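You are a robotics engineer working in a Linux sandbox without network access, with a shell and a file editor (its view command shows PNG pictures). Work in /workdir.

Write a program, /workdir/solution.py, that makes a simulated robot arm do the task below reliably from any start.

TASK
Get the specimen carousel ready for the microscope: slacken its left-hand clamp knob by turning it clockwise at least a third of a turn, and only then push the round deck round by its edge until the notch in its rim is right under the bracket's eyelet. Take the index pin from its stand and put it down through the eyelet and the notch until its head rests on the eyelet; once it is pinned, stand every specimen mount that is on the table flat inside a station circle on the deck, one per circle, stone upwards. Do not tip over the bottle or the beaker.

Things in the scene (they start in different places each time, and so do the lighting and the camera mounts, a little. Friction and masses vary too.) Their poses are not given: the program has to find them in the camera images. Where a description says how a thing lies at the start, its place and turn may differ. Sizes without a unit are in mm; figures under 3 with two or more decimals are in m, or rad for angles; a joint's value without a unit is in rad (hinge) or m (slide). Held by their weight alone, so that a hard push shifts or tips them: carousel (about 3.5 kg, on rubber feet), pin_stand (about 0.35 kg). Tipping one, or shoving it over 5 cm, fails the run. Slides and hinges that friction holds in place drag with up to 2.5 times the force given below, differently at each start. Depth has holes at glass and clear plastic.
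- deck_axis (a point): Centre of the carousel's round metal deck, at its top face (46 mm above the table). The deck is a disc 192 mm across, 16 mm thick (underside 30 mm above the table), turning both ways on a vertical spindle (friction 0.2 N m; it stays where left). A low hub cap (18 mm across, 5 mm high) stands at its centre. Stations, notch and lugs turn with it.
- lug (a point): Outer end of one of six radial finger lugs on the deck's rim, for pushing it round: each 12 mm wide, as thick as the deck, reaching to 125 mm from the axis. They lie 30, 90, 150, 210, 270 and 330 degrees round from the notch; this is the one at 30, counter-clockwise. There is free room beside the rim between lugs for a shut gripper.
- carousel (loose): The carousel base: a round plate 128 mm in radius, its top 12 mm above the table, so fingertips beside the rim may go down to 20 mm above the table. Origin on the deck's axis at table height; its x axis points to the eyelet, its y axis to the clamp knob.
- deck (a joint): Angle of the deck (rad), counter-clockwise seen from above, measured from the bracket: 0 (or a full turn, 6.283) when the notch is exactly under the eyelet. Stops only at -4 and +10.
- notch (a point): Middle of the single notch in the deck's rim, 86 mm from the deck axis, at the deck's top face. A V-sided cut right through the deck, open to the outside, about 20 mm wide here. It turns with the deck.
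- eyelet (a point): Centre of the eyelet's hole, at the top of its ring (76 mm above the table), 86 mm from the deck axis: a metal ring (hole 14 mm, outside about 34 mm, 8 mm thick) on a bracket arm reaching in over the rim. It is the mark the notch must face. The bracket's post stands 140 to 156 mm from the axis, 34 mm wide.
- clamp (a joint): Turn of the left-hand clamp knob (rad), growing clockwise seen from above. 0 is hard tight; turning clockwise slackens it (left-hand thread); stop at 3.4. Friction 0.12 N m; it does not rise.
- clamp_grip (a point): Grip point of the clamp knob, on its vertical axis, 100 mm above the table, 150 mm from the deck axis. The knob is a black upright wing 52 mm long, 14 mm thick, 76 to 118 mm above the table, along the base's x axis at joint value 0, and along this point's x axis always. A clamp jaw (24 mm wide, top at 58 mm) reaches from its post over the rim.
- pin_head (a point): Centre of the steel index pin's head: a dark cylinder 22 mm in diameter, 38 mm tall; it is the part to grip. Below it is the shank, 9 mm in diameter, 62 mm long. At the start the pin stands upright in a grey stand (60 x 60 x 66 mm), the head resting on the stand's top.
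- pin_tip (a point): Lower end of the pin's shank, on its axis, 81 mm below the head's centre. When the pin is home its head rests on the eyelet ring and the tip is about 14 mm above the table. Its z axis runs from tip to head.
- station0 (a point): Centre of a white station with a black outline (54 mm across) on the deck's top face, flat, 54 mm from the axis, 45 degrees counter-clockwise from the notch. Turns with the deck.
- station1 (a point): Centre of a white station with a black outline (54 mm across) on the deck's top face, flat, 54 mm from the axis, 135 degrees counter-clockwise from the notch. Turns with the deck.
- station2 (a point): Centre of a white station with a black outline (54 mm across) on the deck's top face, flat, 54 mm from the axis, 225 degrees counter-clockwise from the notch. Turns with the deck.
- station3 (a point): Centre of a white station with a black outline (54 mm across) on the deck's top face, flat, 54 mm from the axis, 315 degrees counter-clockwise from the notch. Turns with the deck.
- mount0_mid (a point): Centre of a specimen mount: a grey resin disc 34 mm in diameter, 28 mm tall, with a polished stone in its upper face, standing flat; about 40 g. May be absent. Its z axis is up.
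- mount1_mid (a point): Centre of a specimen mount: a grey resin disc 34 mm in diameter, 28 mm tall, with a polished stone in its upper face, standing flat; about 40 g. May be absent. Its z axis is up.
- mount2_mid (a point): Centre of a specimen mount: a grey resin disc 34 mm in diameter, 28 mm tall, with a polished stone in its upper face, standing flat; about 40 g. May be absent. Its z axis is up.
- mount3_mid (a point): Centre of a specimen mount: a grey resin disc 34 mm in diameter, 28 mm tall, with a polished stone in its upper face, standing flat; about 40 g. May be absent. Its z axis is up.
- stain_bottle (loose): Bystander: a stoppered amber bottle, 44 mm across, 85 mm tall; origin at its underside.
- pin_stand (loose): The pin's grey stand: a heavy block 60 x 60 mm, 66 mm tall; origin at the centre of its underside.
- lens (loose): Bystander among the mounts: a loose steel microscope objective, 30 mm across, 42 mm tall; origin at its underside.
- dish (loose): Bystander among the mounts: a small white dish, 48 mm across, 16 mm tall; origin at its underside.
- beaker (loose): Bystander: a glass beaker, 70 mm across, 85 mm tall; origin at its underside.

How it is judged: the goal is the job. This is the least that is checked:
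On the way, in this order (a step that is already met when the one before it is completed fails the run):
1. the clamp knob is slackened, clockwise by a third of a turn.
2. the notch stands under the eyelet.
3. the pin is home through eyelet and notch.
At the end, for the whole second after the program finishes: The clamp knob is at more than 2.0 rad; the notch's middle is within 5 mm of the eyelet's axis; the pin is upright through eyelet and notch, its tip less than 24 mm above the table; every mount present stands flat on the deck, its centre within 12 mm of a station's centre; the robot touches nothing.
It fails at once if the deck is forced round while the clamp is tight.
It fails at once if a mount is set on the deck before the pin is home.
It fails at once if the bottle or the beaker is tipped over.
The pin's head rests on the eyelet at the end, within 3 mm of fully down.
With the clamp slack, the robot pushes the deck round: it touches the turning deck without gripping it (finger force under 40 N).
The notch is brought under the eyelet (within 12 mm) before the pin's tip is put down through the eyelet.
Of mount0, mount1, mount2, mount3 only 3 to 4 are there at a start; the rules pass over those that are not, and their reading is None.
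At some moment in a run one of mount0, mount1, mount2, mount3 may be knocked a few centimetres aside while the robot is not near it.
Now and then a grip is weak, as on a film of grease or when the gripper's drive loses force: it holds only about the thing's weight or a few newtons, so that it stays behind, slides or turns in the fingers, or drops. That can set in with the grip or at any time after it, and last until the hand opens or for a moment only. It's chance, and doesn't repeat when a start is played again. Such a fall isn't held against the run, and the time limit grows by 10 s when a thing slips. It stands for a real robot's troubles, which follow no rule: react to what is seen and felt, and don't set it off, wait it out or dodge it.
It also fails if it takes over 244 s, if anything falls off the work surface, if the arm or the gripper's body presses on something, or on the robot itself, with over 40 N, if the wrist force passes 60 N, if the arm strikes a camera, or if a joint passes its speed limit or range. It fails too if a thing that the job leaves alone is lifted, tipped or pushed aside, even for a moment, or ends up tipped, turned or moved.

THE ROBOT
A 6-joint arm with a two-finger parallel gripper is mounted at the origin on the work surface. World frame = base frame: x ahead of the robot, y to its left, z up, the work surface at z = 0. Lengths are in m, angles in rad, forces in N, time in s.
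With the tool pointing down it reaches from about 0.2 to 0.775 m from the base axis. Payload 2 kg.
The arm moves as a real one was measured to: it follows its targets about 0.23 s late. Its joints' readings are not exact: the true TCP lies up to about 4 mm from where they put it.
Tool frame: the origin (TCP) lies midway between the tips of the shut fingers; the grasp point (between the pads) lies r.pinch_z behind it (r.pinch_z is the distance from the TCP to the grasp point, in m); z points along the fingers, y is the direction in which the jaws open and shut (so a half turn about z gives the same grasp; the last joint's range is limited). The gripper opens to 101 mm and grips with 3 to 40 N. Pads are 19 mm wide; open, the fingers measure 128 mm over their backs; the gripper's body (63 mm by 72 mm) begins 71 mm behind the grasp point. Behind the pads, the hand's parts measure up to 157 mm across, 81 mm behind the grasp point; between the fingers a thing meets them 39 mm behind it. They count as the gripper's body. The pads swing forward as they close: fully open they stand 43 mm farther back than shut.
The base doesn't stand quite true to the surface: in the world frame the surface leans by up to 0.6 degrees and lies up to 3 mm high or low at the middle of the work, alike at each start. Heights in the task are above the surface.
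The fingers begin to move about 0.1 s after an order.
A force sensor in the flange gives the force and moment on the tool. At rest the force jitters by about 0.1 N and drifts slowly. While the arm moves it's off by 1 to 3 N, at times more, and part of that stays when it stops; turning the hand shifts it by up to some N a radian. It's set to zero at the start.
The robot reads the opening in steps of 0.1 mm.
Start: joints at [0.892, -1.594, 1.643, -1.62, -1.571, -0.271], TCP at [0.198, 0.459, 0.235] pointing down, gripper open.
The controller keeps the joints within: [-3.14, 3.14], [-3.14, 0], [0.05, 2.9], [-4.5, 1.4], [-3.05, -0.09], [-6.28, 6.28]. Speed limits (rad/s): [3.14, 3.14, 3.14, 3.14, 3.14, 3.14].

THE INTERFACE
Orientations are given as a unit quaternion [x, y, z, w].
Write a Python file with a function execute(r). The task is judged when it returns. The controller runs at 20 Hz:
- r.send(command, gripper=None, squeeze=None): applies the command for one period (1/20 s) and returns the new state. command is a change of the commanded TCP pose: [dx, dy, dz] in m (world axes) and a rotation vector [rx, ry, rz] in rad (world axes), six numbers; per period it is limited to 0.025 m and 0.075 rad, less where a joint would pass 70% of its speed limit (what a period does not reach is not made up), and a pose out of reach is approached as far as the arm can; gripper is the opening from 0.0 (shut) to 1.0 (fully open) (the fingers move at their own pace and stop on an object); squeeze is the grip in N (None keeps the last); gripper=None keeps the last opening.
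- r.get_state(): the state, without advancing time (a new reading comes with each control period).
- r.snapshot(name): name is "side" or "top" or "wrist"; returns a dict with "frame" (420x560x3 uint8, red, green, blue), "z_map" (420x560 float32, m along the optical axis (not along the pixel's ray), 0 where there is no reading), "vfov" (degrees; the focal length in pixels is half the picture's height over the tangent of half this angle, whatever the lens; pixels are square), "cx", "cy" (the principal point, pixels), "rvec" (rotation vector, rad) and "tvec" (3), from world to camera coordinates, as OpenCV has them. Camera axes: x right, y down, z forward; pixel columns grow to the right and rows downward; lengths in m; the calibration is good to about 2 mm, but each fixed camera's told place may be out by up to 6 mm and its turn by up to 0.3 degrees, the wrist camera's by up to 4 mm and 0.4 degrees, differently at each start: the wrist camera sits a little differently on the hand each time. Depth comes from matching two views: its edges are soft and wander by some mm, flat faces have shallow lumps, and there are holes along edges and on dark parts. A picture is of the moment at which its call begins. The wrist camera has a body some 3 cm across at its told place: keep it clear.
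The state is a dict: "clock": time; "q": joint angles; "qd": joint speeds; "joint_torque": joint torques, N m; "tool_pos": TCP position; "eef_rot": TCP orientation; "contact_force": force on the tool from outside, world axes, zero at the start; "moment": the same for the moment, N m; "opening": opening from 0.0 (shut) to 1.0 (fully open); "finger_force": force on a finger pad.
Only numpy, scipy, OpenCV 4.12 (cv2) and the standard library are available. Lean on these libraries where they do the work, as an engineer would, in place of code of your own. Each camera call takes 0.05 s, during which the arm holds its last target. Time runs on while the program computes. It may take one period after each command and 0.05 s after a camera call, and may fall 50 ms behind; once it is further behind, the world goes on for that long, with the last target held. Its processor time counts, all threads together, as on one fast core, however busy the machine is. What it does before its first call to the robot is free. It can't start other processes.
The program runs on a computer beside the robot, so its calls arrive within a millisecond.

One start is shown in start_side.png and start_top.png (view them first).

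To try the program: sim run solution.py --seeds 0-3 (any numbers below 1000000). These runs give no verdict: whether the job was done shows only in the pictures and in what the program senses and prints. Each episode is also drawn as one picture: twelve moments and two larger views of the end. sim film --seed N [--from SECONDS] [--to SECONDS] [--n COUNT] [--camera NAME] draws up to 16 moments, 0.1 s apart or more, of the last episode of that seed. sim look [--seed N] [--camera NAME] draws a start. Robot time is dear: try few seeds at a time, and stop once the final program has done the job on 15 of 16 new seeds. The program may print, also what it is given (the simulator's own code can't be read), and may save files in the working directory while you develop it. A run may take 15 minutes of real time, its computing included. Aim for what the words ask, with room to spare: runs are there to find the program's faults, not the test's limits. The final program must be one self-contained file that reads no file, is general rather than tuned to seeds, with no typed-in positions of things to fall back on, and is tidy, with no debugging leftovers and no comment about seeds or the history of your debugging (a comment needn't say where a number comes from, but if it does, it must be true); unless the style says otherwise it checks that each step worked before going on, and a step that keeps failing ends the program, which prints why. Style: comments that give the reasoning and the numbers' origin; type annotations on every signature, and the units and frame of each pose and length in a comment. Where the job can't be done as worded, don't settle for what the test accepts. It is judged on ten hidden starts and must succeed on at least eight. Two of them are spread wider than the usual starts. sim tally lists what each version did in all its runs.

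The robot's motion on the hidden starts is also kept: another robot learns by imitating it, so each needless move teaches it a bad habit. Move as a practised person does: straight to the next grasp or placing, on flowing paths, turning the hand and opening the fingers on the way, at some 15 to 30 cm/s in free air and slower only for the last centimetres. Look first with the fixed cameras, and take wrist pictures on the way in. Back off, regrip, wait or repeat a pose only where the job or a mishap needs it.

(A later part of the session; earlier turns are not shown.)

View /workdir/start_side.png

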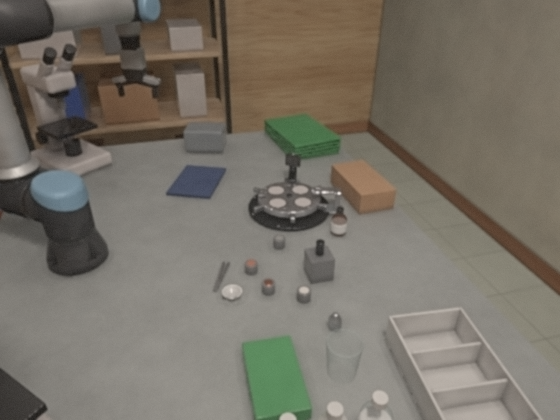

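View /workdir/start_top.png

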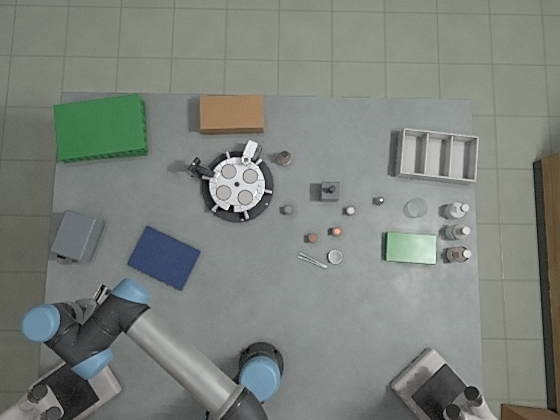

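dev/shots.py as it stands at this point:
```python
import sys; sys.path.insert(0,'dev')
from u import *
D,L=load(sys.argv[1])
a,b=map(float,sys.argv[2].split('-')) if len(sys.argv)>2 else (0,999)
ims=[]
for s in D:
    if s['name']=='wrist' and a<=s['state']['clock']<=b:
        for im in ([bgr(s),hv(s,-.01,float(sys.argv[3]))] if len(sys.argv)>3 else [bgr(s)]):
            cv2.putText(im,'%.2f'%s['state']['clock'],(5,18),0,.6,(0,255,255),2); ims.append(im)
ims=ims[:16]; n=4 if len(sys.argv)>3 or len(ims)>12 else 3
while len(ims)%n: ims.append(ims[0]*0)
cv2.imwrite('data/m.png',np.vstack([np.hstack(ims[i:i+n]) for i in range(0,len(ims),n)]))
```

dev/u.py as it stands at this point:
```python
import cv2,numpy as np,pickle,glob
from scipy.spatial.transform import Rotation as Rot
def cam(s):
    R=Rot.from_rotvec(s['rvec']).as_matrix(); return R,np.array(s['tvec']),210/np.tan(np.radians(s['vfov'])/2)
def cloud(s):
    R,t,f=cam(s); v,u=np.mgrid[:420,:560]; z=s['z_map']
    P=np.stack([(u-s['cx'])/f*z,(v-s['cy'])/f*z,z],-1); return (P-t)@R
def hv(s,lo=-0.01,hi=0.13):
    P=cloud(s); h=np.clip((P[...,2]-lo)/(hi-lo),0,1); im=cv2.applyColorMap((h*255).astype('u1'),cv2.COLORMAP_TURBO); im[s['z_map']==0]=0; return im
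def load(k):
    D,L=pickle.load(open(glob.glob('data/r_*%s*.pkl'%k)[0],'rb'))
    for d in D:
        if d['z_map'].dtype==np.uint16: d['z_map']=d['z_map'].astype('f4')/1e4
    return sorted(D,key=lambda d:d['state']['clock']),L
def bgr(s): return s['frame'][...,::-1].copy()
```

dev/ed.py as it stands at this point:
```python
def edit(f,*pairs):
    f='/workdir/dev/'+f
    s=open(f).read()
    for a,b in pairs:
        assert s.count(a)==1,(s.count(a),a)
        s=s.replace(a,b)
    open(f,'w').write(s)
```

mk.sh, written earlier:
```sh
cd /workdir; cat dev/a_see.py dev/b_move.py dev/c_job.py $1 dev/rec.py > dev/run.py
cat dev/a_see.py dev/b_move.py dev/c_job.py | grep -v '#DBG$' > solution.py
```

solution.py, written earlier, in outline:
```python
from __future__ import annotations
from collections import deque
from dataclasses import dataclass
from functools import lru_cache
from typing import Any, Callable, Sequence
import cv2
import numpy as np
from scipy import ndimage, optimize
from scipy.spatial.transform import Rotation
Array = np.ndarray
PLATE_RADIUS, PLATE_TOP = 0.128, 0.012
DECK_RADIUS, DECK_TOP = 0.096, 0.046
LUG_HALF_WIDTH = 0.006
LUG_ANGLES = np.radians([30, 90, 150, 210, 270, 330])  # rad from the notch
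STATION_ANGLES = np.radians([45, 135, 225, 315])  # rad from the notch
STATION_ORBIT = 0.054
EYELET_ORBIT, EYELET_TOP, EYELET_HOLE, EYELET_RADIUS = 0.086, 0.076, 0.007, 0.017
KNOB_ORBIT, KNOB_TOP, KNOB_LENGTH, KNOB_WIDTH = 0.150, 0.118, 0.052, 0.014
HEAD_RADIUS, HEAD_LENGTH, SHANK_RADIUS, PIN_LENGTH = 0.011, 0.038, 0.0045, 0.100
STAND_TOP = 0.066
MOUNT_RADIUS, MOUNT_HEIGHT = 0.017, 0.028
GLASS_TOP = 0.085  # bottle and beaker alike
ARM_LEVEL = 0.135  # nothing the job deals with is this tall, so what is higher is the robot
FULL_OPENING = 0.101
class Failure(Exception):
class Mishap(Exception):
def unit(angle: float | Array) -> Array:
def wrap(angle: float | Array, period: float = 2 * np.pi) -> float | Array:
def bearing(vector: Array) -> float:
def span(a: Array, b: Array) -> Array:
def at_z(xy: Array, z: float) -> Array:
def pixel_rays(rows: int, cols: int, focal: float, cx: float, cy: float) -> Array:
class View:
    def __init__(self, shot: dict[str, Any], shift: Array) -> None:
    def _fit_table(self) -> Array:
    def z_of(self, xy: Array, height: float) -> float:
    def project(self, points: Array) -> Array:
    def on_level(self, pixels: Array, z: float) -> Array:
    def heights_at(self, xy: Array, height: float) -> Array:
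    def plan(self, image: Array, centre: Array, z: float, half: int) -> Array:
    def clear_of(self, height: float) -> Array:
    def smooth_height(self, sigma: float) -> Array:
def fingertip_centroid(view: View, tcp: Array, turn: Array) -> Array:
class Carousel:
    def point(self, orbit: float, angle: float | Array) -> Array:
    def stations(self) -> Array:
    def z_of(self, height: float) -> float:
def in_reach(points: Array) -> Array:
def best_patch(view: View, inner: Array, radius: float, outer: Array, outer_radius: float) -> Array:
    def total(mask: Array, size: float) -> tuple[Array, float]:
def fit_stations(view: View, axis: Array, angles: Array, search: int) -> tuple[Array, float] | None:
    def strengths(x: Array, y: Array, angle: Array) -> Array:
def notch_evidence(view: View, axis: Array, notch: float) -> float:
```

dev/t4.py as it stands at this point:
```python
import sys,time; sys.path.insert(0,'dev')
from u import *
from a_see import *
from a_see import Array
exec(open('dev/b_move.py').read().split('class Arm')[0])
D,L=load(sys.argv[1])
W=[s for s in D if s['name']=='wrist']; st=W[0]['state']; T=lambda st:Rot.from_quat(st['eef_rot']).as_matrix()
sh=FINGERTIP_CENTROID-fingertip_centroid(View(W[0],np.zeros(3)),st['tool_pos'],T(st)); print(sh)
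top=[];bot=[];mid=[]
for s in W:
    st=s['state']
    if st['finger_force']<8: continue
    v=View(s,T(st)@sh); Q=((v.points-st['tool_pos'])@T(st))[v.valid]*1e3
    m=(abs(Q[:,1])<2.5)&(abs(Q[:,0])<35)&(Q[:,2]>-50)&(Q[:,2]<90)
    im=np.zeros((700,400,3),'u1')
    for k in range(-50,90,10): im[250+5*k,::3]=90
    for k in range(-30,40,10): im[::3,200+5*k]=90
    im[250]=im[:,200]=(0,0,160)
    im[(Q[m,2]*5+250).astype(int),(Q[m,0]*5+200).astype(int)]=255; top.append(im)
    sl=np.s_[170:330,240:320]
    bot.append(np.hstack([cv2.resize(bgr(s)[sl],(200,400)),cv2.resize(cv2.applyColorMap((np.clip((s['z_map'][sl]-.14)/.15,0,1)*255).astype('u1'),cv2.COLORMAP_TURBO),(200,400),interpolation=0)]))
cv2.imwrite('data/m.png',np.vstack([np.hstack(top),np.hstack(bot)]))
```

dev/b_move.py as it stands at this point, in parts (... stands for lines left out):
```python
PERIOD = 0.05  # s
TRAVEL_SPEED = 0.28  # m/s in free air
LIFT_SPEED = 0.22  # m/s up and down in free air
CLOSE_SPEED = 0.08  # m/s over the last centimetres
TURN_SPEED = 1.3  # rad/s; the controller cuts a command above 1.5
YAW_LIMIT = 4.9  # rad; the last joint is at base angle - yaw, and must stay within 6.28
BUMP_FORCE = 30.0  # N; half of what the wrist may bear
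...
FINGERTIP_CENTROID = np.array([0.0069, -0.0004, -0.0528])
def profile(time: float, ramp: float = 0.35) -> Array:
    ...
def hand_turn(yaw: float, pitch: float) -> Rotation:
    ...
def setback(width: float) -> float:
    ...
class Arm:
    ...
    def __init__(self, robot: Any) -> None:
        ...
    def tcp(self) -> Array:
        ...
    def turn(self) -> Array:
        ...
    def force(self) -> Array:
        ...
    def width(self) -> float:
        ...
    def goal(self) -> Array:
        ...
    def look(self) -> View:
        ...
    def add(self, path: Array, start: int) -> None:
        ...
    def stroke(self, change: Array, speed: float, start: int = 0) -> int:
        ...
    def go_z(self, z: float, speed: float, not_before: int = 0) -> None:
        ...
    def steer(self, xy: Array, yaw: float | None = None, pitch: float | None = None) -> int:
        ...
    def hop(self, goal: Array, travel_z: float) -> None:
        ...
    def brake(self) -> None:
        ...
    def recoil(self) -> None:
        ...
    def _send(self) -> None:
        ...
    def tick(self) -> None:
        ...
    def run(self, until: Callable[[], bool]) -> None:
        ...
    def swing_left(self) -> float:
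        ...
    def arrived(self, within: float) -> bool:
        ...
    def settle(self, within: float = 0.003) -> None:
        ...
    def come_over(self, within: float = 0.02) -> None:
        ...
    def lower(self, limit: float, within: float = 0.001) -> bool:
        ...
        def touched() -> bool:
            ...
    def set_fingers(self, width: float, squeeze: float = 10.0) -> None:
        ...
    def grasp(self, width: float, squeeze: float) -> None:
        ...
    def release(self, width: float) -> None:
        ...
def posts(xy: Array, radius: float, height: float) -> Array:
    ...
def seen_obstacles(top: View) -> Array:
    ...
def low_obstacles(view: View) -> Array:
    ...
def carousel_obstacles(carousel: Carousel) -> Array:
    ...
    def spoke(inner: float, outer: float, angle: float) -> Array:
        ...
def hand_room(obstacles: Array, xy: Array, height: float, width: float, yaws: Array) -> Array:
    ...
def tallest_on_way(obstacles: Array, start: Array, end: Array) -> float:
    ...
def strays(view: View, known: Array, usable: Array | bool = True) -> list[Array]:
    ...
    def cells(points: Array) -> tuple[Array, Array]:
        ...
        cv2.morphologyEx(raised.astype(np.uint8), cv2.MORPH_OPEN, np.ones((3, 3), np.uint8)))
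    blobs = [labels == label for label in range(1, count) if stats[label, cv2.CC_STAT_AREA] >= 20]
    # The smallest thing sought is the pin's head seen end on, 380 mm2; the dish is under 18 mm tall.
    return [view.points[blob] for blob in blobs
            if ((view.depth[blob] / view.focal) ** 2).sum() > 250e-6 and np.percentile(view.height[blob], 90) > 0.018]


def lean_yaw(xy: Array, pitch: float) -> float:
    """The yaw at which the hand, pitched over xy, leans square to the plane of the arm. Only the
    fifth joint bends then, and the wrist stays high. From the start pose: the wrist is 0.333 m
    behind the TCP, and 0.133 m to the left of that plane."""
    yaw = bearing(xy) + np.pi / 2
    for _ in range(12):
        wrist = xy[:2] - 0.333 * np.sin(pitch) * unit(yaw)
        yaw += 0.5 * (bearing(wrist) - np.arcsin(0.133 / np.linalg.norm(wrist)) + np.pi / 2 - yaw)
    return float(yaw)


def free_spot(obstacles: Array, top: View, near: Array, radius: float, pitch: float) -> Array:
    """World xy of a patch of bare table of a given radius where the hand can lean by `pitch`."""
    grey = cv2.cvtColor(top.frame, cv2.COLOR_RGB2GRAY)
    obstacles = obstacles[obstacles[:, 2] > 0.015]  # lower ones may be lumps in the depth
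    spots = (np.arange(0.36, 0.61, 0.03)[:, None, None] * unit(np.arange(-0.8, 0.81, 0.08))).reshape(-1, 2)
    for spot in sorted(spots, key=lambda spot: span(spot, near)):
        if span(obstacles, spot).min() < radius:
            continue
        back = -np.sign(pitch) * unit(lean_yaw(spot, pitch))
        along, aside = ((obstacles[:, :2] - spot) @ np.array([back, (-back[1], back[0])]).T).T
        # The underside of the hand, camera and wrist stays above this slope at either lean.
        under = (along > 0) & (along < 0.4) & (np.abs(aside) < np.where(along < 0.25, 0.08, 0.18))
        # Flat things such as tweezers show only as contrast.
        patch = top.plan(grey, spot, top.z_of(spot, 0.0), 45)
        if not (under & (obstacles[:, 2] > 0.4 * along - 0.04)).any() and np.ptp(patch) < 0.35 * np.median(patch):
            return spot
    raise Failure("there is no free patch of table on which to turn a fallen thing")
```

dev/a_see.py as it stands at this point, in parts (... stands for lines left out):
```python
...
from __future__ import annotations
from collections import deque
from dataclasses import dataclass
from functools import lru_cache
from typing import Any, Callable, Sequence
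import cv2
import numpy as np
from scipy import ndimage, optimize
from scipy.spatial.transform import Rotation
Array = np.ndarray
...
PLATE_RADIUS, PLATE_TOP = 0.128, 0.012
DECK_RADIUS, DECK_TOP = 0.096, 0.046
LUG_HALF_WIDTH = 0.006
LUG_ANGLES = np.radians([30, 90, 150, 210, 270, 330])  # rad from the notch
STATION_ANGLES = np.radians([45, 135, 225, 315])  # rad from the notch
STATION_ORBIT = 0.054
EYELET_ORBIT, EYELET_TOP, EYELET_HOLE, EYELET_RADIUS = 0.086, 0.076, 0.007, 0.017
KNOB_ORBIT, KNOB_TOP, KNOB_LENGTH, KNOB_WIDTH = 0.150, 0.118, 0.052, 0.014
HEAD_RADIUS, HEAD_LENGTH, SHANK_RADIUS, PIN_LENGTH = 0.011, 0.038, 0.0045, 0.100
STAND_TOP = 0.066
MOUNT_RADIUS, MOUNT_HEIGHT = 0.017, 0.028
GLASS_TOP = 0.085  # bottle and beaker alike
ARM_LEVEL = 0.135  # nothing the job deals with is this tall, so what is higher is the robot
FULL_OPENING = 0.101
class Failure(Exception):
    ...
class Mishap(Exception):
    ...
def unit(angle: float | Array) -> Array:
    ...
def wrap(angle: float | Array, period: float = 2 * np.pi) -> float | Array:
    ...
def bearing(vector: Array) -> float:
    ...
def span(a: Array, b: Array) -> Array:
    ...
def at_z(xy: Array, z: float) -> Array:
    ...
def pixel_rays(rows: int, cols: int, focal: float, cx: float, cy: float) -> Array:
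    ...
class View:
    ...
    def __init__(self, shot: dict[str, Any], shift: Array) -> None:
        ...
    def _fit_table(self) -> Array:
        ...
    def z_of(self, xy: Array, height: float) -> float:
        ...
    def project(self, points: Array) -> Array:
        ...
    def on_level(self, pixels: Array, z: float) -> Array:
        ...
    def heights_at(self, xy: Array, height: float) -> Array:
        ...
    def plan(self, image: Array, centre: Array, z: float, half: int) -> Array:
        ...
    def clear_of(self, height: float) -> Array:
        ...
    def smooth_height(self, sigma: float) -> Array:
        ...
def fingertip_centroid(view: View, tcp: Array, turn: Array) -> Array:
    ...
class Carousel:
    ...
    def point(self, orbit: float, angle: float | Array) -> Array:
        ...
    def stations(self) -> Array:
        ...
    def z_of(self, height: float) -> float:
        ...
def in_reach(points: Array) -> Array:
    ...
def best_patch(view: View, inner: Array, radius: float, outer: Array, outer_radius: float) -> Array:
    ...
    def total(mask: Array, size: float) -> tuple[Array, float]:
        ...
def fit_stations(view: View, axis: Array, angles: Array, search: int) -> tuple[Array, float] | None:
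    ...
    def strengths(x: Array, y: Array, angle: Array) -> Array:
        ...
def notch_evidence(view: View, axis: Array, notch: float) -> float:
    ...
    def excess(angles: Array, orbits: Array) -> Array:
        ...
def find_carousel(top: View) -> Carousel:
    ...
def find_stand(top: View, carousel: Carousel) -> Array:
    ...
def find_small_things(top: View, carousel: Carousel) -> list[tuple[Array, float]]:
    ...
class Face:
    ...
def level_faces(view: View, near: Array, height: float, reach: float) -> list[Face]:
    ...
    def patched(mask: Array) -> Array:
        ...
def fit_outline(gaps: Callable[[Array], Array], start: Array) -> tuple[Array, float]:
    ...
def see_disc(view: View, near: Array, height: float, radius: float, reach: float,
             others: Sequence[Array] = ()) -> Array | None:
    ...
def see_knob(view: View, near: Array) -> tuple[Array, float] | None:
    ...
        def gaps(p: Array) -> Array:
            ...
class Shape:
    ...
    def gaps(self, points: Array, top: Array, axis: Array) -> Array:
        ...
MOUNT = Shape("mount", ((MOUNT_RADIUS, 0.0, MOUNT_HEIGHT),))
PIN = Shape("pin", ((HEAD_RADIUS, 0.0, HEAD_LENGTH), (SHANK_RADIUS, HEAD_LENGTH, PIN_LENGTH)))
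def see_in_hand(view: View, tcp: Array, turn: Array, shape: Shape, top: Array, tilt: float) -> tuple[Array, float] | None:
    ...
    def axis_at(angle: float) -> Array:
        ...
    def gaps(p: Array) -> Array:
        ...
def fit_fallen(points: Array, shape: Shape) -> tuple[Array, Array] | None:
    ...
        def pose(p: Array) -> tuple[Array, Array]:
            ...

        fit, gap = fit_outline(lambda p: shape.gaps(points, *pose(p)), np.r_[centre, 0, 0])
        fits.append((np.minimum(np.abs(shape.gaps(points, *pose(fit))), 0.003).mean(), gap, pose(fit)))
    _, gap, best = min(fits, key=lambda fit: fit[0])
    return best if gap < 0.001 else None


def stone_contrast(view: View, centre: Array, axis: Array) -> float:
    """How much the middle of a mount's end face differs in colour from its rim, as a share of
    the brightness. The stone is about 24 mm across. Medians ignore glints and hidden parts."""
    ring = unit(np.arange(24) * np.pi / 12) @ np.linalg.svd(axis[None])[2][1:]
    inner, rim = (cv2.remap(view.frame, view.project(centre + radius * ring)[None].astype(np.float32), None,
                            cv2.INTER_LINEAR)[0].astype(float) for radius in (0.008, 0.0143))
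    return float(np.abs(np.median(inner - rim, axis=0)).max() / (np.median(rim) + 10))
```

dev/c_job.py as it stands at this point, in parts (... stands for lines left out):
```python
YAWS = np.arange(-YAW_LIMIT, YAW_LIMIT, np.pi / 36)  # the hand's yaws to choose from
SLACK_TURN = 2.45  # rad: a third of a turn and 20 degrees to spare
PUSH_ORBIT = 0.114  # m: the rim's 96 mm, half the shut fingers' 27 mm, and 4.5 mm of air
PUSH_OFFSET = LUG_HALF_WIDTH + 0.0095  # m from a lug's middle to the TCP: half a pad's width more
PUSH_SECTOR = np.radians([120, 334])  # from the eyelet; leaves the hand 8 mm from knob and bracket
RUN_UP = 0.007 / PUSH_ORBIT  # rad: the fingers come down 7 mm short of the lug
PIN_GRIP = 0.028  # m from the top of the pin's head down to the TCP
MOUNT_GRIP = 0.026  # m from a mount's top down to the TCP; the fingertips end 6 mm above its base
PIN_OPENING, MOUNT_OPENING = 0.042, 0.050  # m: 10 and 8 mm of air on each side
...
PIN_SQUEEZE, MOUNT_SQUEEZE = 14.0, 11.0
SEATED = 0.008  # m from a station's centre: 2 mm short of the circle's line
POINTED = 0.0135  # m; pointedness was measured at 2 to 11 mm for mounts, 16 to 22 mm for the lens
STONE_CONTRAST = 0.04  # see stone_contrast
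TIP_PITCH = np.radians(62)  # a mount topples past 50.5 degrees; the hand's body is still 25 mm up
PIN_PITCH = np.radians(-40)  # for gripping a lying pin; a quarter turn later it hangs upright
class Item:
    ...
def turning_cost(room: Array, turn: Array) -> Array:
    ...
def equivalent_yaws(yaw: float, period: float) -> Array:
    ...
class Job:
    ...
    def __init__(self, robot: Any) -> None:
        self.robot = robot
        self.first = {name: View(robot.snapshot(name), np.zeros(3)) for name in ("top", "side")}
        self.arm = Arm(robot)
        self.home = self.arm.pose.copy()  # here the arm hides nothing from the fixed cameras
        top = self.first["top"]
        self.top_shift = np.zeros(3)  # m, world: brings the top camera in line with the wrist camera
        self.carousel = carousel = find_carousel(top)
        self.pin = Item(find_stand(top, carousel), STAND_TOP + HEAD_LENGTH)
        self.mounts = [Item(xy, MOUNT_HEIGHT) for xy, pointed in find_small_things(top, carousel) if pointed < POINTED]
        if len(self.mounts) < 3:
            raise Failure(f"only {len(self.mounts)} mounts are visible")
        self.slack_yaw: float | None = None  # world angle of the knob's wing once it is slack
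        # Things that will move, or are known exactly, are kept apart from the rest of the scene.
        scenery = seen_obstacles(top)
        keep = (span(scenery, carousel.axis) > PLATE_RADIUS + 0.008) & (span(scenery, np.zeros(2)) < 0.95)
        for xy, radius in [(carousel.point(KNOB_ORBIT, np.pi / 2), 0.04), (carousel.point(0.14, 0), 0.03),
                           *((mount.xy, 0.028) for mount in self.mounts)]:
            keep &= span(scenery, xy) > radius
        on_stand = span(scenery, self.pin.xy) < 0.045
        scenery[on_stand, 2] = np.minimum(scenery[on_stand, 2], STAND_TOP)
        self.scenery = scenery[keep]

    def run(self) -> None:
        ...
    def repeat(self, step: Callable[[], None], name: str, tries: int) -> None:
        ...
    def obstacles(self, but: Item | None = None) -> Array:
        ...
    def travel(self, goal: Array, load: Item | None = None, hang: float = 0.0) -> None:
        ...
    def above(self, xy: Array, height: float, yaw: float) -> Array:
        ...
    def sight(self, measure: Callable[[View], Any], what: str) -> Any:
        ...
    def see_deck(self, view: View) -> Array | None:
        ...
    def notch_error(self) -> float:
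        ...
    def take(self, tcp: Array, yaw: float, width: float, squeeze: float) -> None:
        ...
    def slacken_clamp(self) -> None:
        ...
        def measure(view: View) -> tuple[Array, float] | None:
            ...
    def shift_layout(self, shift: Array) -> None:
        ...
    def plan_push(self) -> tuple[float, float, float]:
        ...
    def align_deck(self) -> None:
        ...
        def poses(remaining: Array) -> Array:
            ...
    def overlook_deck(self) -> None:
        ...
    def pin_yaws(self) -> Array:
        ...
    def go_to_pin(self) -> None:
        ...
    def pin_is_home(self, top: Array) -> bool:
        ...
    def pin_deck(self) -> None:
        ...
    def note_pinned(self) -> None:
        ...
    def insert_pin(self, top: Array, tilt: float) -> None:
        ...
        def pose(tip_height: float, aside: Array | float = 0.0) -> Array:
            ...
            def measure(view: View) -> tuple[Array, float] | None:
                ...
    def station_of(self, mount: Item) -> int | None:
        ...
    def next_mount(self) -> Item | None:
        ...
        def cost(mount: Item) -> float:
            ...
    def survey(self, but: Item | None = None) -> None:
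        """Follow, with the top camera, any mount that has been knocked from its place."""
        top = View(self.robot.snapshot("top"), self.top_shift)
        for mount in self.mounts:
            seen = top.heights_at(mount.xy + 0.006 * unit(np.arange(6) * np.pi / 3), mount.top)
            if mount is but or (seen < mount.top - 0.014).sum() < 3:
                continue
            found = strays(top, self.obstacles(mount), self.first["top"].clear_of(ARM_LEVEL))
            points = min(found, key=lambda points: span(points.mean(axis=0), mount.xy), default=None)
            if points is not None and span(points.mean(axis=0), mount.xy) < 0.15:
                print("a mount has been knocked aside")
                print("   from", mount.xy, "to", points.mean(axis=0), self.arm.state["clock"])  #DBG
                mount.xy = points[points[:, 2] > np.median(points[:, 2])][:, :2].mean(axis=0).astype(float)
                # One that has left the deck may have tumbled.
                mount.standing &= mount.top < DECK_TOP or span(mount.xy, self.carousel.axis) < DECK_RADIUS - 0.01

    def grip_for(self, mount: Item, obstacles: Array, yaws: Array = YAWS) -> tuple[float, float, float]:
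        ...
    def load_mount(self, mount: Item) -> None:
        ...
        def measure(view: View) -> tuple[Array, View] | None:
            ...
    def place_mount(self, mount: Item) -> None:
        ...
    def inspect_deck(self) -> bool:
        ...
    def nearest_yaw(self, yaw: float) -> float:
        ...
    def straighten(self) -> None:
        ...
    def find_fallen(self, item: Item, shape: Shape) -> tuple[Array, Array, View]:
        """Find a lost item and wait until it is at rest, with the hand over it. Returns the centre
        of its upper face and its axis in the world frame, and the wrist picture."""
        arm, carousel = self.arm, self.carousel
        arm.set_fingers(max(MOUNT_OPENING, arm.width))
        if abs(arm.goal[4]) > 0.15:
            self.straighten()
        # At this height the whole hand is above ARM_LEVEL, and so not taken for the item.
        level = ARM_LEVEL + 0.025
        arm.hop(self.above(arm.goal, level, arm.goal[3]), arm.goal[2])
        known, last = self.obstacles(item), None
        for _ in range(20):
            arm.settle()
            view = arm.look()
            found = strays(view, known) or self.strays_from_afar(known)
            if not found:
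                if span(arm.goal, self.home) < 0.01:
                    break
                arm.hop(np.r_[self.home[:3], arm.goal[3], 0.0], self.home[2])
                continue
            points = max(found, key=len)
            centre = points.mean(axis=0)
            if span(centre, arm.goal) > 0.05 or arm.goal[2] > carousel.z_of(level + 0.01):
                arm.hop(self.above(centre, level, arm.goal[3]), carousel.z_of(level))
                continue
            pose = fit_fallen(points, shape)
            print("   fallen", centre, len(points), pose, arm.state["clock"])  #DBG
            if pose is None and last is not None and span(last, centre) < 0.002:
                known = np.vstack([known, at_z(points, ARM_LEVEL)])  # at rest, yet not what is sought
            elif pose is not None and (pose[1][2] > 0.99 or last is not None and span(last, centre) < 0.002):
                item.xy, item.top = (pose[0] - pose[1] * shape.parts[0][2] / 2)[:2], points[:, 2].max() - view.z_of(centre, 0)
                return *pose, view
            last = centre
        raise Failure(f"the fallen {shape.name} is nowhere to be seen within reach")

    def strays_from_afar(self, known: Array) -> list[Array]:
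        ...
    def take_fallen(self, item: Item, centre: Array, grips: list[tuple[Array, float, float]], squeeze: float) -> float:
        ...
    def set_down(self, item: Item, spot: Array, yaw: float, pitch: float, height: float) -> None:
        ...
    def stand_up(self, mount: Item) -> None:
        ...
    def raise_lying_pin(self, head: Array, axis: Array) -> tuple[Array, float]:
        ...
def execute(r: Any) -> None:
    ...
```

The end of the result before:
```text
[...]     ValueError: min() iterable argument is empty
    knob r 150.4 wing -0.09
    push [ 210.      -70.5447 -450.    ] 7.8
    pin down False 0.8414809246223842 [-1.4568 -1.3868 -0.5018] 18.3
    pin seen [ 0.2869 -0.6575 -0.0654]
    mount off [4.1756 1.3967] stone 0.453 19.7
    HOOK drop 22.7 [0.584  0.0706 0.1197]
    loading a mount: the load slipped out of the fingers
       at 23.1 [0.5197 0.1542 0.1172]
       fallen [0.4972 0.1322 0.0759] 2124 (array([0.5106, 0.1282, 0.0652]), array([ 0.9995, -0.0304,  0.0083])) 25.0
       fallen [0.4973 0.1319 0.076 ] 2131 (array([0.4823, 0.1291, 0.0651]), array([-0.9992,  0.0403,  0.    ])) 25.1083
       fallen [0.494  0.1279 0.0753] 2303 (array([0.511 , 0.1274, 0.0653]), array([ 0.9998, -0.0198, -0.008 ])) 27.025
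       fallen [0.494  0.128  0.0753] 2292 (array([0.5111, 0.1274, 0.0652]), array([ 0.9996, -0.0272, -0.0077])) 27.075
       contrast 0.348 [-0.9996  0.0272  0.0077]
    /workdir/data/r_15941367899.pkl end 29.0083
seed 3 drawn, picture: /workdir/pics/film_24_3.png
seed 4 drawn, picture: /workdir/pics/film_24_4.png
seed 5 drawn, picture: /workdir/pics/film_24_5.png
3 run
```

```bash
cd /workdir; sim film --seed 3 --from 27 --to 42 --n 16; python3 dev/shots.py 15941596673 27-45; cp data/m.png data/m2.png
cat > dev/t5.py <<'E'
import sys; sys.path.insert(0,'dev')
from u import *
ims=[]
for k,t in(('15941596673',27.3),('15941458889',28.2),('15941367899',27.05)):
    D,L=load(k); s=min((d for d in D if d['name']=='wrist'),key=lambda d:abs(d['state']['clock']-t)); ims.append(cv2.resize(bgr(s)[90:250,200:360],None,fx=4,fy=4,interpolation=cv2.INTER_CUBIC))
cv2.imwrite('data/m.png',np.hstack(ims))
E
python3 dev/t5.py
```

View /workdir/data/m.png

View /workdir/data/m2.png

```text
picture: /workdir/pics/part_0_3.png
```

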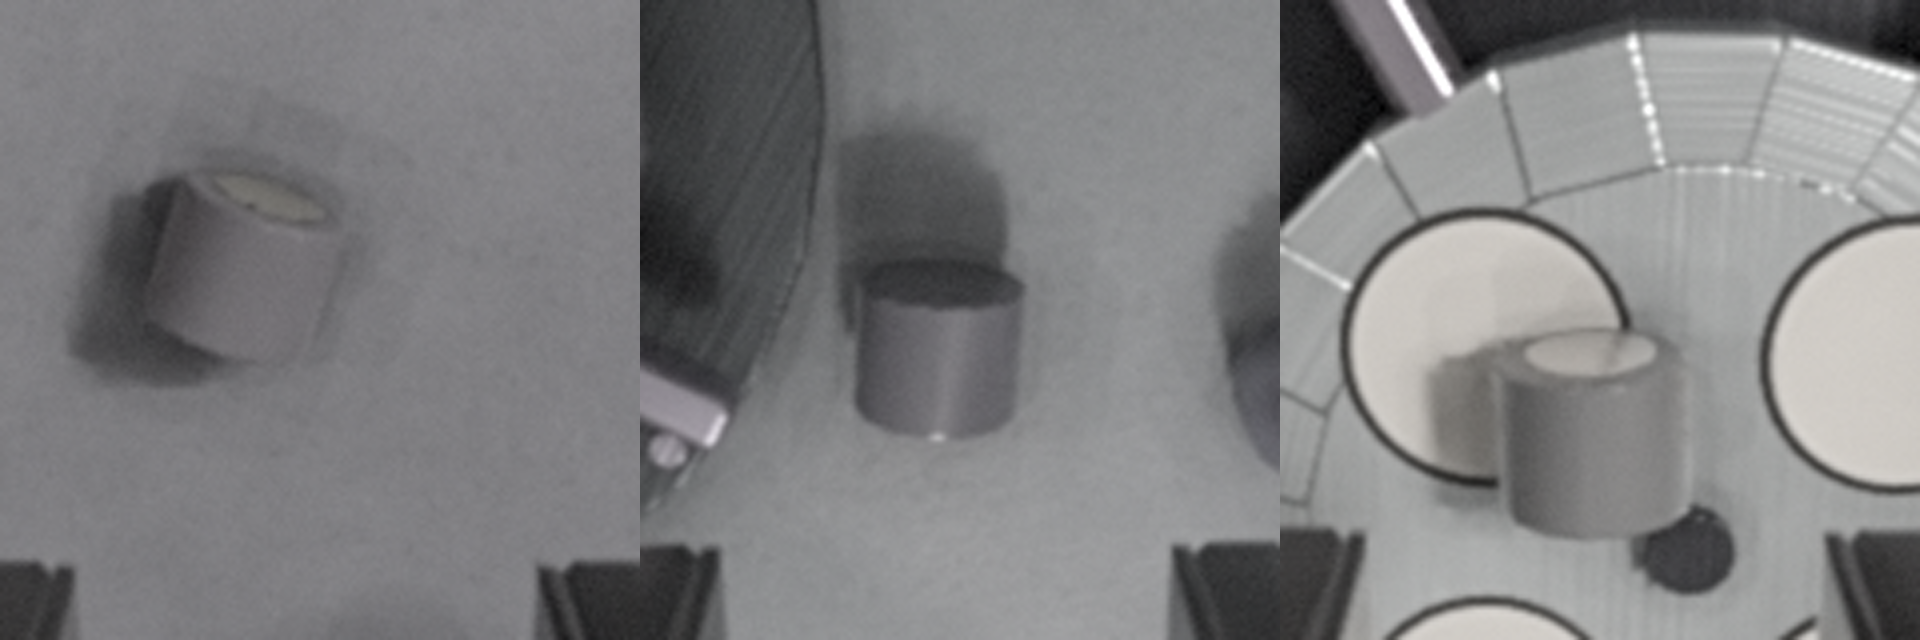

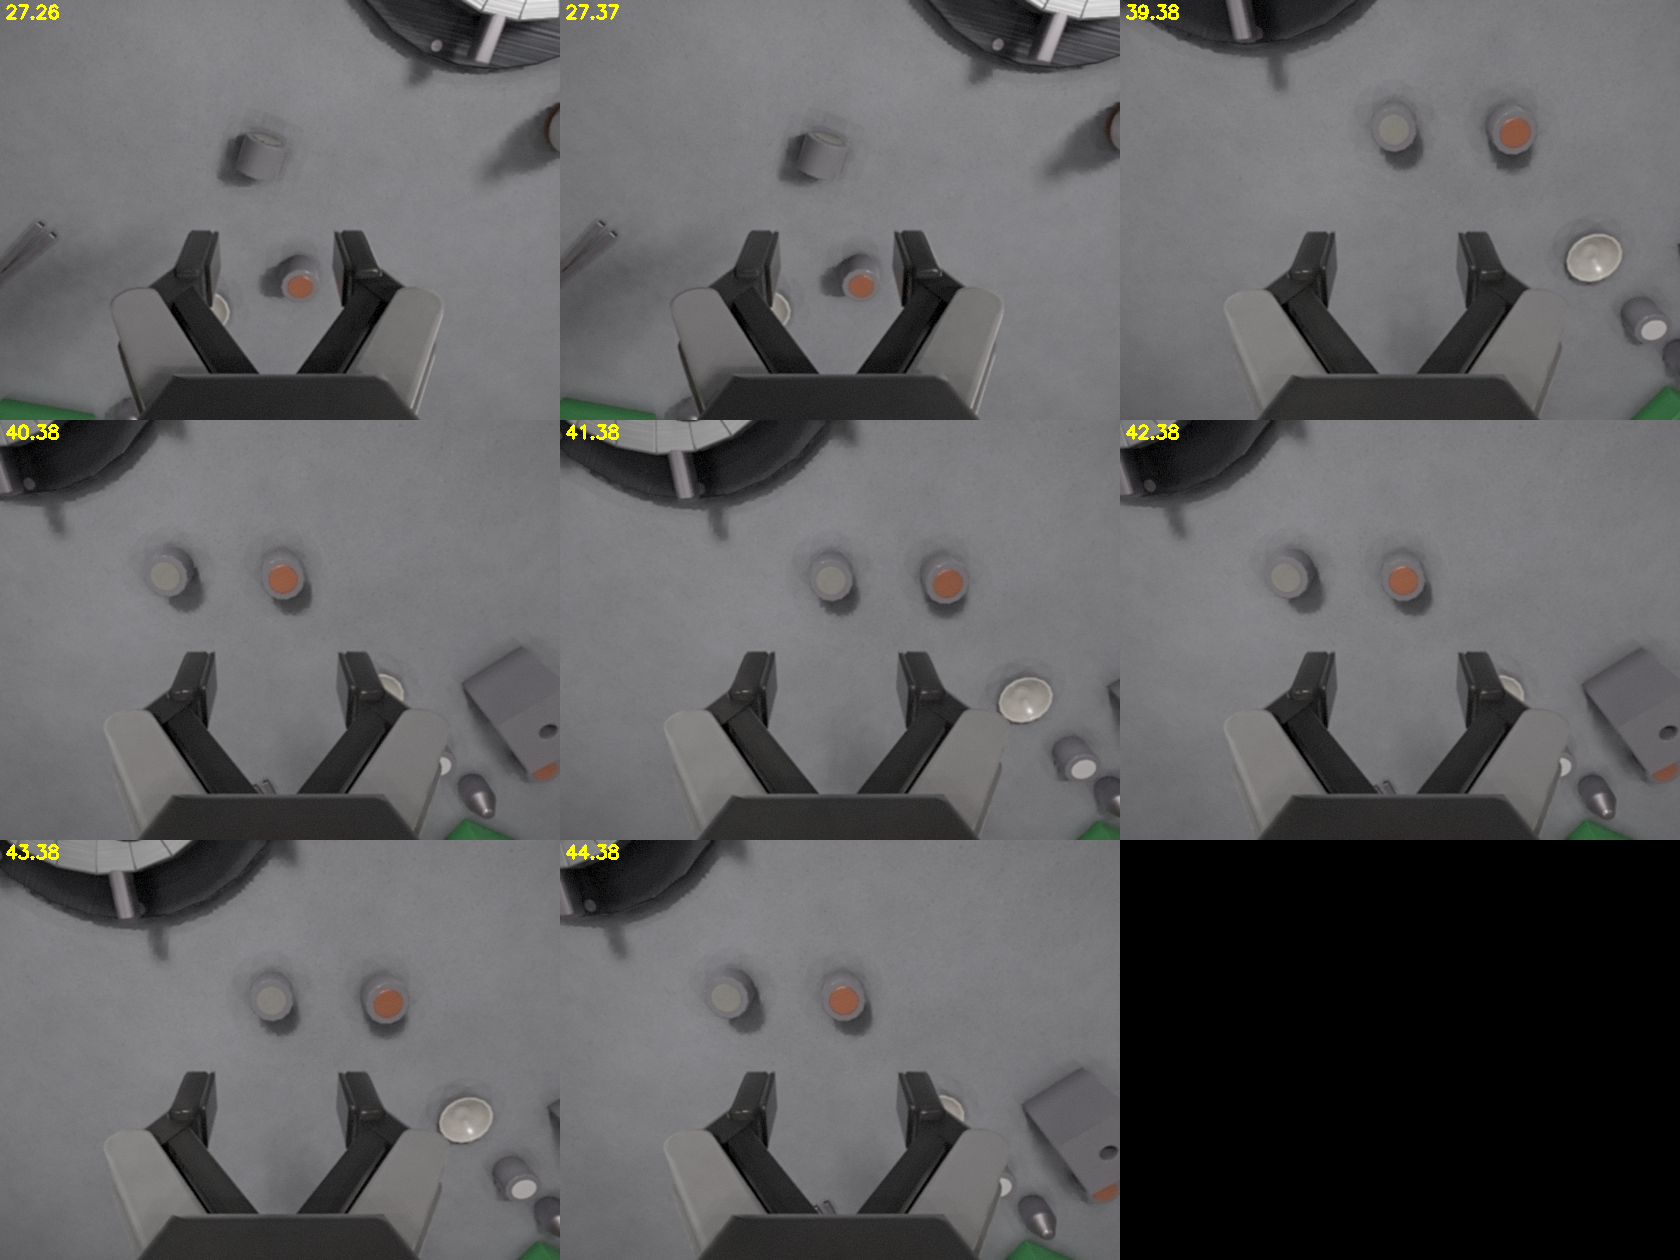

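```bash
cd /workdir; python3 - <<'E'
import sys; sys.path.insert(0,'dev')
from ed import edit
s=open('dev/b_move.py').read()
a=s.index('def lean_yaw'); b=s.index('def free_spot')
s=s[:a]+'''def lean_yaw(xy: Array, pitch: float) -> float:
    """The yaw at which the hand, pitched over xy, leans square to the plane of the arm. Only the
    fifth joint bends then, and the wrist stays high. From the start pose: the wrist is 0.333 m
    behind the TCP, and 0.133 m to the left of that plane."""
    reach, lean = np.linalg.norm(xy[:2]), 0.333 * np.sin(pitch)
    cosine = (lean + 0.133) / reach
    if lean > 0:  # lean further out if the wrist would come within 0.35 m of the base axis
        cosine = min(cosine, (reach ** 2 + lean ** 2 - 0.35 ** 2) / (2 * reach * lean))
    return bearing(xy) + float(np.arccos(cosine))


'''+s[b:]
s=s.replace("np.arange(0.36, 0.61, 0.03)","np.arange(0.39, 0.64, 0.03)")
open('dev/b_move.py','w').write(s)
s=open('dev/a_see.py').read()
s=s[:s.index('def stone_contrast')]+'''def stone_contrast(view: View, centre: Array, axis: Array) -> float:
    """How much the middle of a mount's end face differs in colour from its rim, as a share of
    the brightness. The stone is about 24 mm across. Samples lie near the diameter that is not
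    foreshortened, and both its ends must agree, which a shadow or a glint does not."""
    across = np.cross(axis, view.eye - centre)
    across /= np.linalg.norm(across)
    fan = unit(np.linspace(-0.35, 0.35, 7)) @ np.array([across, np.cross(axis, across)])

    def colour(radius: float) -> Array:
        pixels = view.project(centre + radius * fan)[None].astype(np.float32)
        return np.median(cv2.remap(view.frame, pixels, None, cv2.INTER_LINEAR)[0], axis=0)

    left, right = colour(0.008) - colour(0.0143), colour(-0.008) - colour(-0.0143)
    agreed = np.minimum(np.abs(left), np.abs(right)) * (left * right > 0)
    return float(agreed.max() / (colour(0.0143).mean() + 10))
'''
open('dev/a_see.py','w').write(s)
edit('c_job.py',('''            points = max(found, key=len)
            centre = points.mean(axis=0)
''','''            points = min(found, key=lambda points: span(points.mean(axis=0), arm.goal))
            centre = points.mean(axis=0)
'''),
('''                # One that has left the deck may have tumbled.
                mount.standing &= mount.top < DECK_TOP or span(mount.xy, self.carousel.axis) < DECK_RADIUS - 0.01
''','''                # It needs a closer look if it has left the deck, or might be one that fell earlier.
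                off_deck = mount.top > DECK_TOP and span(mount.xy, self.carousel.axis) > DECK_RADIUS - 0.01
                mount.standing &= not (off_deck or self.any_fall)
'''),
("        # Things that will move, or are","        self.any_fall = False\n        # Things that will move, or are"),
('''        known, last = self.obstacles(item), None
''','''        known, last, self.any_fall = self.obstacles(item), None, True
'''))
E
cat > dev/t5.py <<'E'
import sys; sys.path.insert(0,'dev'); sys.path.insert(0,'.')
from u import *
from solution import *
T=lambda st:Rot.from_quat(st['eef_rot']).as_matrix()
for k,t,c,a in(('15941596673',27.37,[ 0.4988, -0.0697,  0.0194],[ 0.0356, -0.9991, -0.0231]),('15941458889',28.27,[0.5088, -0.024 ,  0.0186],[ 0.9936, -0.1126,  0.002 ]),('15941367899',27.07,[0.5111, 0.1274, 0.0652],[ 0.9996, -0.0272, -0.0077])):
    D,L=load(k); W=[d for d in D if d['name']=='wrist']; st=W[0]['state']; sh=FINGERTIP_CENTROID-fingertip_centroid(View(W[0],np.zeros(3)),st['tool_pos'],T(st))
    s=min(W,key=lambda d:abs(d['state']['clock']-t)); v=View(s,T(s['state'])@sh); c=np.array(c);a=np.array(a); m=c-a*.014; a=a*np.sign(a@(v.eye-m))
    print([round(stone_contrast(v,m+a*.014+np.random.randn(3)*.0005,a),3) for _ in range(8)])
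E
sh dev/mk.sh dev/hook_m.py; python3 dev/t5.py; sim run dev/run.py --seeds 3-5 | grep -v "in hand\|deck moved\|pin \|knob\|push"
```

```text
[0.061, 0.026, 0.034, 0.089, 0.07, 0.089, 0.089, 0.017]
[0.0, 0.0, 0.0, 0.0, 0.0, 0.0, 0.0, 0.0]
[0.339, 0.342, 0.288, 0.252, 0.334, 0.344, 0.324, 0.348]
seed 3: ran (88.82 s, 0.87 s of it while the program computed)
  peaks (forces smoothed over 0.04 s; joint_speed as a share of its limit): {'wrist_N': 11.13, 'joint_speed': 0.43}
  printed:
    mount off [-0.0491  0.1239] stone 0.102 21.9167
    HOOK drop 24.8167 [ 0.5294 -0.0129  0.1475]
    loading a mount: the load slipped out of the fingers
       at 25.1667 [0.5655 0.0735 0.1511]
       fallen [ 0.5305 -0.0454  0.0281] 1710 (array([ 0.531 , -0.0463,  0.0302]), array([-0.0133,  0.0128,  0.9998])) 27.3167
       contrast 0.008 [-0.0133  0.0128  0.9998]
       fallen [ 0.5254 -0.0104  0.0305] 1907 (array([ 0.5131, -0.0204,  0.02  ]), array([-0.7913, -0.6114, -0.0033])) 38.9833
       fallen [ 0.5255 -0.0103  0.0306] 1897 (array([ 0.5127, -0.0199,  0.0203]), array([-0.8031, -0.5956,  0.0153])) 39.1
       fallen [ 0.5263 -0.0103  0.0301] 1801 (array([ 0.5137, -0.02  ,  0.0199]), array([-0.7775, -0.6288, -0.0055])) 39.9083
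       fallen [ 0.5264 -0.0103  0.0299] 1832 (array([ 0.5138, -0.0201,  0.0201]), array([-0.7761, -0.6305,  0.0083])) 40.05
       contrast 0.094 [ 0.7761  0.6305 -0.0083]
    HOOK drop 43.6917 [0.5086 0.0025 0.0372]
    loading a mount: the load slipped out of the fingers
       at 44.0417 [0.5093 0.0012 0.0328]
       fallen [ 0.4847 -0.0152  0.0282] 1760 (array([ 0.4839, -0.0165,  0.0304]), array([ 0.0204, -0.0297,  0.9994])) 46.4917
       contrast 0.098 [ 0.0204 -0.0297  0.9994]
    mount off [0.3459 0.4423] stone 0.098 46.5917
    a mount has been knocked aside
       from [ 0.5644 -0.1518] to [ 0.5439 -0.0811  0.0241] 48.6417
    placed False (array([-0.2397, -0.078 ,  0.217 ]), -0.01680514623359795) 51.9417
       fallen [ 0.5464 -0.0797  0.0281] 1680 (array([ 0.5448, -0.0799,  0.0305]), array([-0.0142,  0.0082,  0.9999])) 54.9417
       contrast 0.351 [-0.0142  0.0082  0.9999]
    mount off [0.2946 0.1126] stone 0.339 55.0583
    loading a mount: the load slipped out of the fingers
       at 57.6583 [ 0.5454 -0.0798  0.031 ]
       fallen [ 0.5457 -0.0778  0.028 ] 1706 (array([ 0.5447, -0.0788,  0.0306]), array([ 0.0082, -0.0051,  1.    ])) 58.7583
       contrast 0.329 [ 0.0082 -0.0051  1.    ]
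    mount off [ 0.4245 -0.0088] stone 0.320 59.3583
    HOOK drop 62.1583 [0.5486 0.0297 0.0872]
    loading a mount: the load slipped out of the fingers
       at 62.5083 [0.551  0.124  0.0873]
       fallen [ 0.4759 -0.0265  0.0281] 1666 (array([ 0.4747, -0.0269,  0.0305]), array([0.0138, 0.0028, 0.9999])) 65.2083
       contrast 0.309 [0.0138 0.0028 0.9999]
    mount off [0.3342 0.21  ] stone 0.317 65.325
    placed False (array([-0.0204, -0.0163, -0.0077]), -0.014233459036671794) 69.925
    mount off [ 2.1821 -2.4034] stone 0.520 72.525
    placed False (array([-0.0775, -0.0492, -0.0368]), -0.011328444818507222) 77.425
    mount off [ 4.2618 -5.9107] stone 0.303 80.075
    placed False (array([-0.1741, -0.0373,  0.2018]), -0.01876486663340254) 85.775
    final 0.24544824725254488
    final 0.670823264858935
    final 1.0383203727854717
    final 1.0612959354647848
    Done: clamp slack, deck pinned, every mount in a station.
    /workdir/data/r_16081014145.pkl end 87.375
seed 4: ran (47.38 s, 0.23 s of it while the program computed)
  peaks (forces smoothed over 0.04 s; joint_speed as a share of its limit): {'wrist_N': 15.45, 'joint_speed': 0.48}
  printed:
    mount off [3.2316 0.2386] stone 0.418 21.0833
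    loading a mount: the load slipped out of the fingers
       at 23.2833 [ 0.5563 -0.2021  0.0384]
       fallen [ 0.5555 -0.2006  0.0266] 1627 (array([ 0.5552, -0.2024,  0.0288]), array([ 0.0044, -0.0063,  1.    ])) 24.2833
       contrast 0.444 [ 0.0044 -0.0063  1.    ]
    mount off [0.0323 0.4483] stone 0.441 24.3833
    placed True (array([-0.021 ,  0.4044, -0.0374]), -0.016035206927740558) 29.7833
    mount off [ 0.8728 -4.1905] stone 0.540 31.8833
    placed False (array([-0.0582, -0.0516,  0.13  ]), -0.014752038923507472) 37.1333
    mount off [ 0.3715 -4.0667] stone 0.266 39.6333
    placed False (array([-0.1293, -0.2313, -0.2243]), -0.02112857887422418) 44.4833
    final 1.1366605710996467
    final 0.7719955932537376
    final 1.4958998042138247
    Done: clamp slack, deck pinned, every mount in a station.
    /workdir/data/r_16080828197.pkl end 45.9833
seed 5: ran (100.66 s, 1.21 s of it while the program computed)
  peaks (forces smoothed over 0.04 s; joint_speed as a share of its limit): {'wrist_N': 36.04, 'joint_speed': 0.49}
  printed:
    mount off [4.3042 1.3611] stone 0.456 19.7583
    HOOK drop 22.7583 [0.5841 0.0706 0.1197]
    loading a mount: the load slipped out of the fingers
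       at 23.1583 [0.5197 0.1542 0.1172]
       fallen [0.498  0.1291 0.0758] 2135 (array([0.4841, 0.126 , 0.0652]), array([-0.9996,  0.0225,  0.0147])) 25.0583
       fallen [0.4981 0.129  0.0761] 2110 (array([0.5118, 0.1251, 0.0652]), array([ 0.9994, -0.0333, -0.0012])) 25.175
       fallen [0.4949 0.1251 0.0752] 2288 (array([0.5121, 0.1242, 0.0653]), array([ 0.9987, -0.0517,  0.001 ])) 27.1
       fallen [0.4949 0.1251 0.0753] 2294 (array([0.5121, 0.1242, 0.0653]), array([ 0.998 , -0.0633, -0.0092])) 27.15
       contrast 0.269 [-0.998   0.0633  0.0092]
       fallen [ 0.3849 -0.0394  0.0274] 1817 (array([ 0.3845, -0.04  ,  0.0292]), array([0.0067, 0.006 , 1.    ])) 38.275
       contrast 0.478 [0.0067 0.006  1.    ]
    mount off [-0.1623  0.3006] stone 0.472 38.775
    HOOK drop 41.975 [0.5005 0.095  0.1202]
    loading a mount: the load slipped out of the fingers
       at 42.375 [0.5588 0.1651 0.1073]
       fallen [0.5803 0.1602 0.0756] 2185 (array([0.5835, 0.1702, 0.0655]), array([0.1375, 0.9904, 0.0102])) 43.525
       fallen [0.5801 0.1599 0.0757] 2191 (array([0.5793, 0.1423, 0.0654]), array([-0.1474, -0.989 , -0.0092])) 43.6333
       contrast 0.000 [0.1474 0.989  0.0092]
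       fallen [ 0.3902 -0.0294  0.0293] 1650 (array([ 0.4001, -0.0397,  0.0189]), array([ 0.8268, -0.5617,  0.0281])) 52.8167
       fallen [ 0.3904 -0.0294  0.0294] 1690 (array([ 0.3773, -0.0234,  0.0182]), array([-0.8124,  0.5825, -0.0254])) 52.95
       fallen [ 0.3867 -0.03    0.0289] 1756 (array([ 0.377 , -0.0237,  0.0185]), array([-0.8234,  0.5671, -0.0202])) 54.7167
       fallen [ 0.3867 -0.03    0.0289] 1777 (array([ 0.3766, -0.0238,  0.0186]), array([-0.8427,  0.5381, -0.0159])) 54.875
       contrast 0.343 [-0.8427  0.5381 -0.0159]
       fallen [ 0.3844 -0.0382  0.0273] 1808 (array([ 0.3838, -0.0388,  0.0292]), array([-0.0048,  0.0084,  1.    ])) 63.875
       contrast 0.474 [-0.0048  0.0084  1.    ]
    mount off [0.2115 0.5144] stone 0.472 64.5583
    a mount has been knocked aside
       from [ 0.4971 -0.0528] to [ 0.5142 -0.0874  0.0214] 66.1583
    HOOK drop 67.3583 [0.4306 0.0138 0.1175]
    loading a mount: the load slipped out of the fingers
       at 67.7083 [0.4916 0.0851 0.1202]
       fallen [ 0.389  -0.0487  0.027 ] 1705 (array([ 0.3886, -0.0498,  0.0291]), array([-0.013 , -0.0046,  0.9999])) 72.0083
       contrast 0.479 [-0.013  -0.0046  0.9999]
    mount off [0.2158 0.1899] stone 0.472 72.15
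    placed False (array([-0.0279,  0.163 ,  0.2171]), -0.014205571522453908) 77.5
       fallen [ 0.5172 -0.0869  0.0271] 1677 (array([ 0.5173, -0.0881,  0.0293]), array([0.0046, 0.0103, 0.9999])) 80.45
       contrast 0.293 [0.0046 0.0103 0.9999]
    mount off [-0.037   0.3359] stone 0.293 80.6
    placed False (array([-0.0586, -0.2306,  0.0191]), -0.027237843619596903) 85.3
    mount off [1.5517 0.3912] stone 0.053 87.2
    placed False (array([-0.0346,  0.0751,  0.1145]), -0.011735124749911218) 91.65
    mount off [1.8609 0.3596] stone 0.360 93.45
    placed False (array([-0.037 ,  0.0168, -0.073 ]), -0.018030512046414426) 97.75
    final 1.4881718361067566
    final 0.2193336390157968
    final 1.469795276769756
    final 0.6993899543979882
    Done: clamp slack, deck pinned, every mount in a station.
    /workdir/data/r_16081059986.pkl end 99.25
seed 3 drawn, picture: /workdir/pics/film_27_3.png
seed 4 drawn, picture: /workdir/pics/film_27_4.png
seed 5 drawn, picture: /workdir/pics/film_27_5.png
3 run
```

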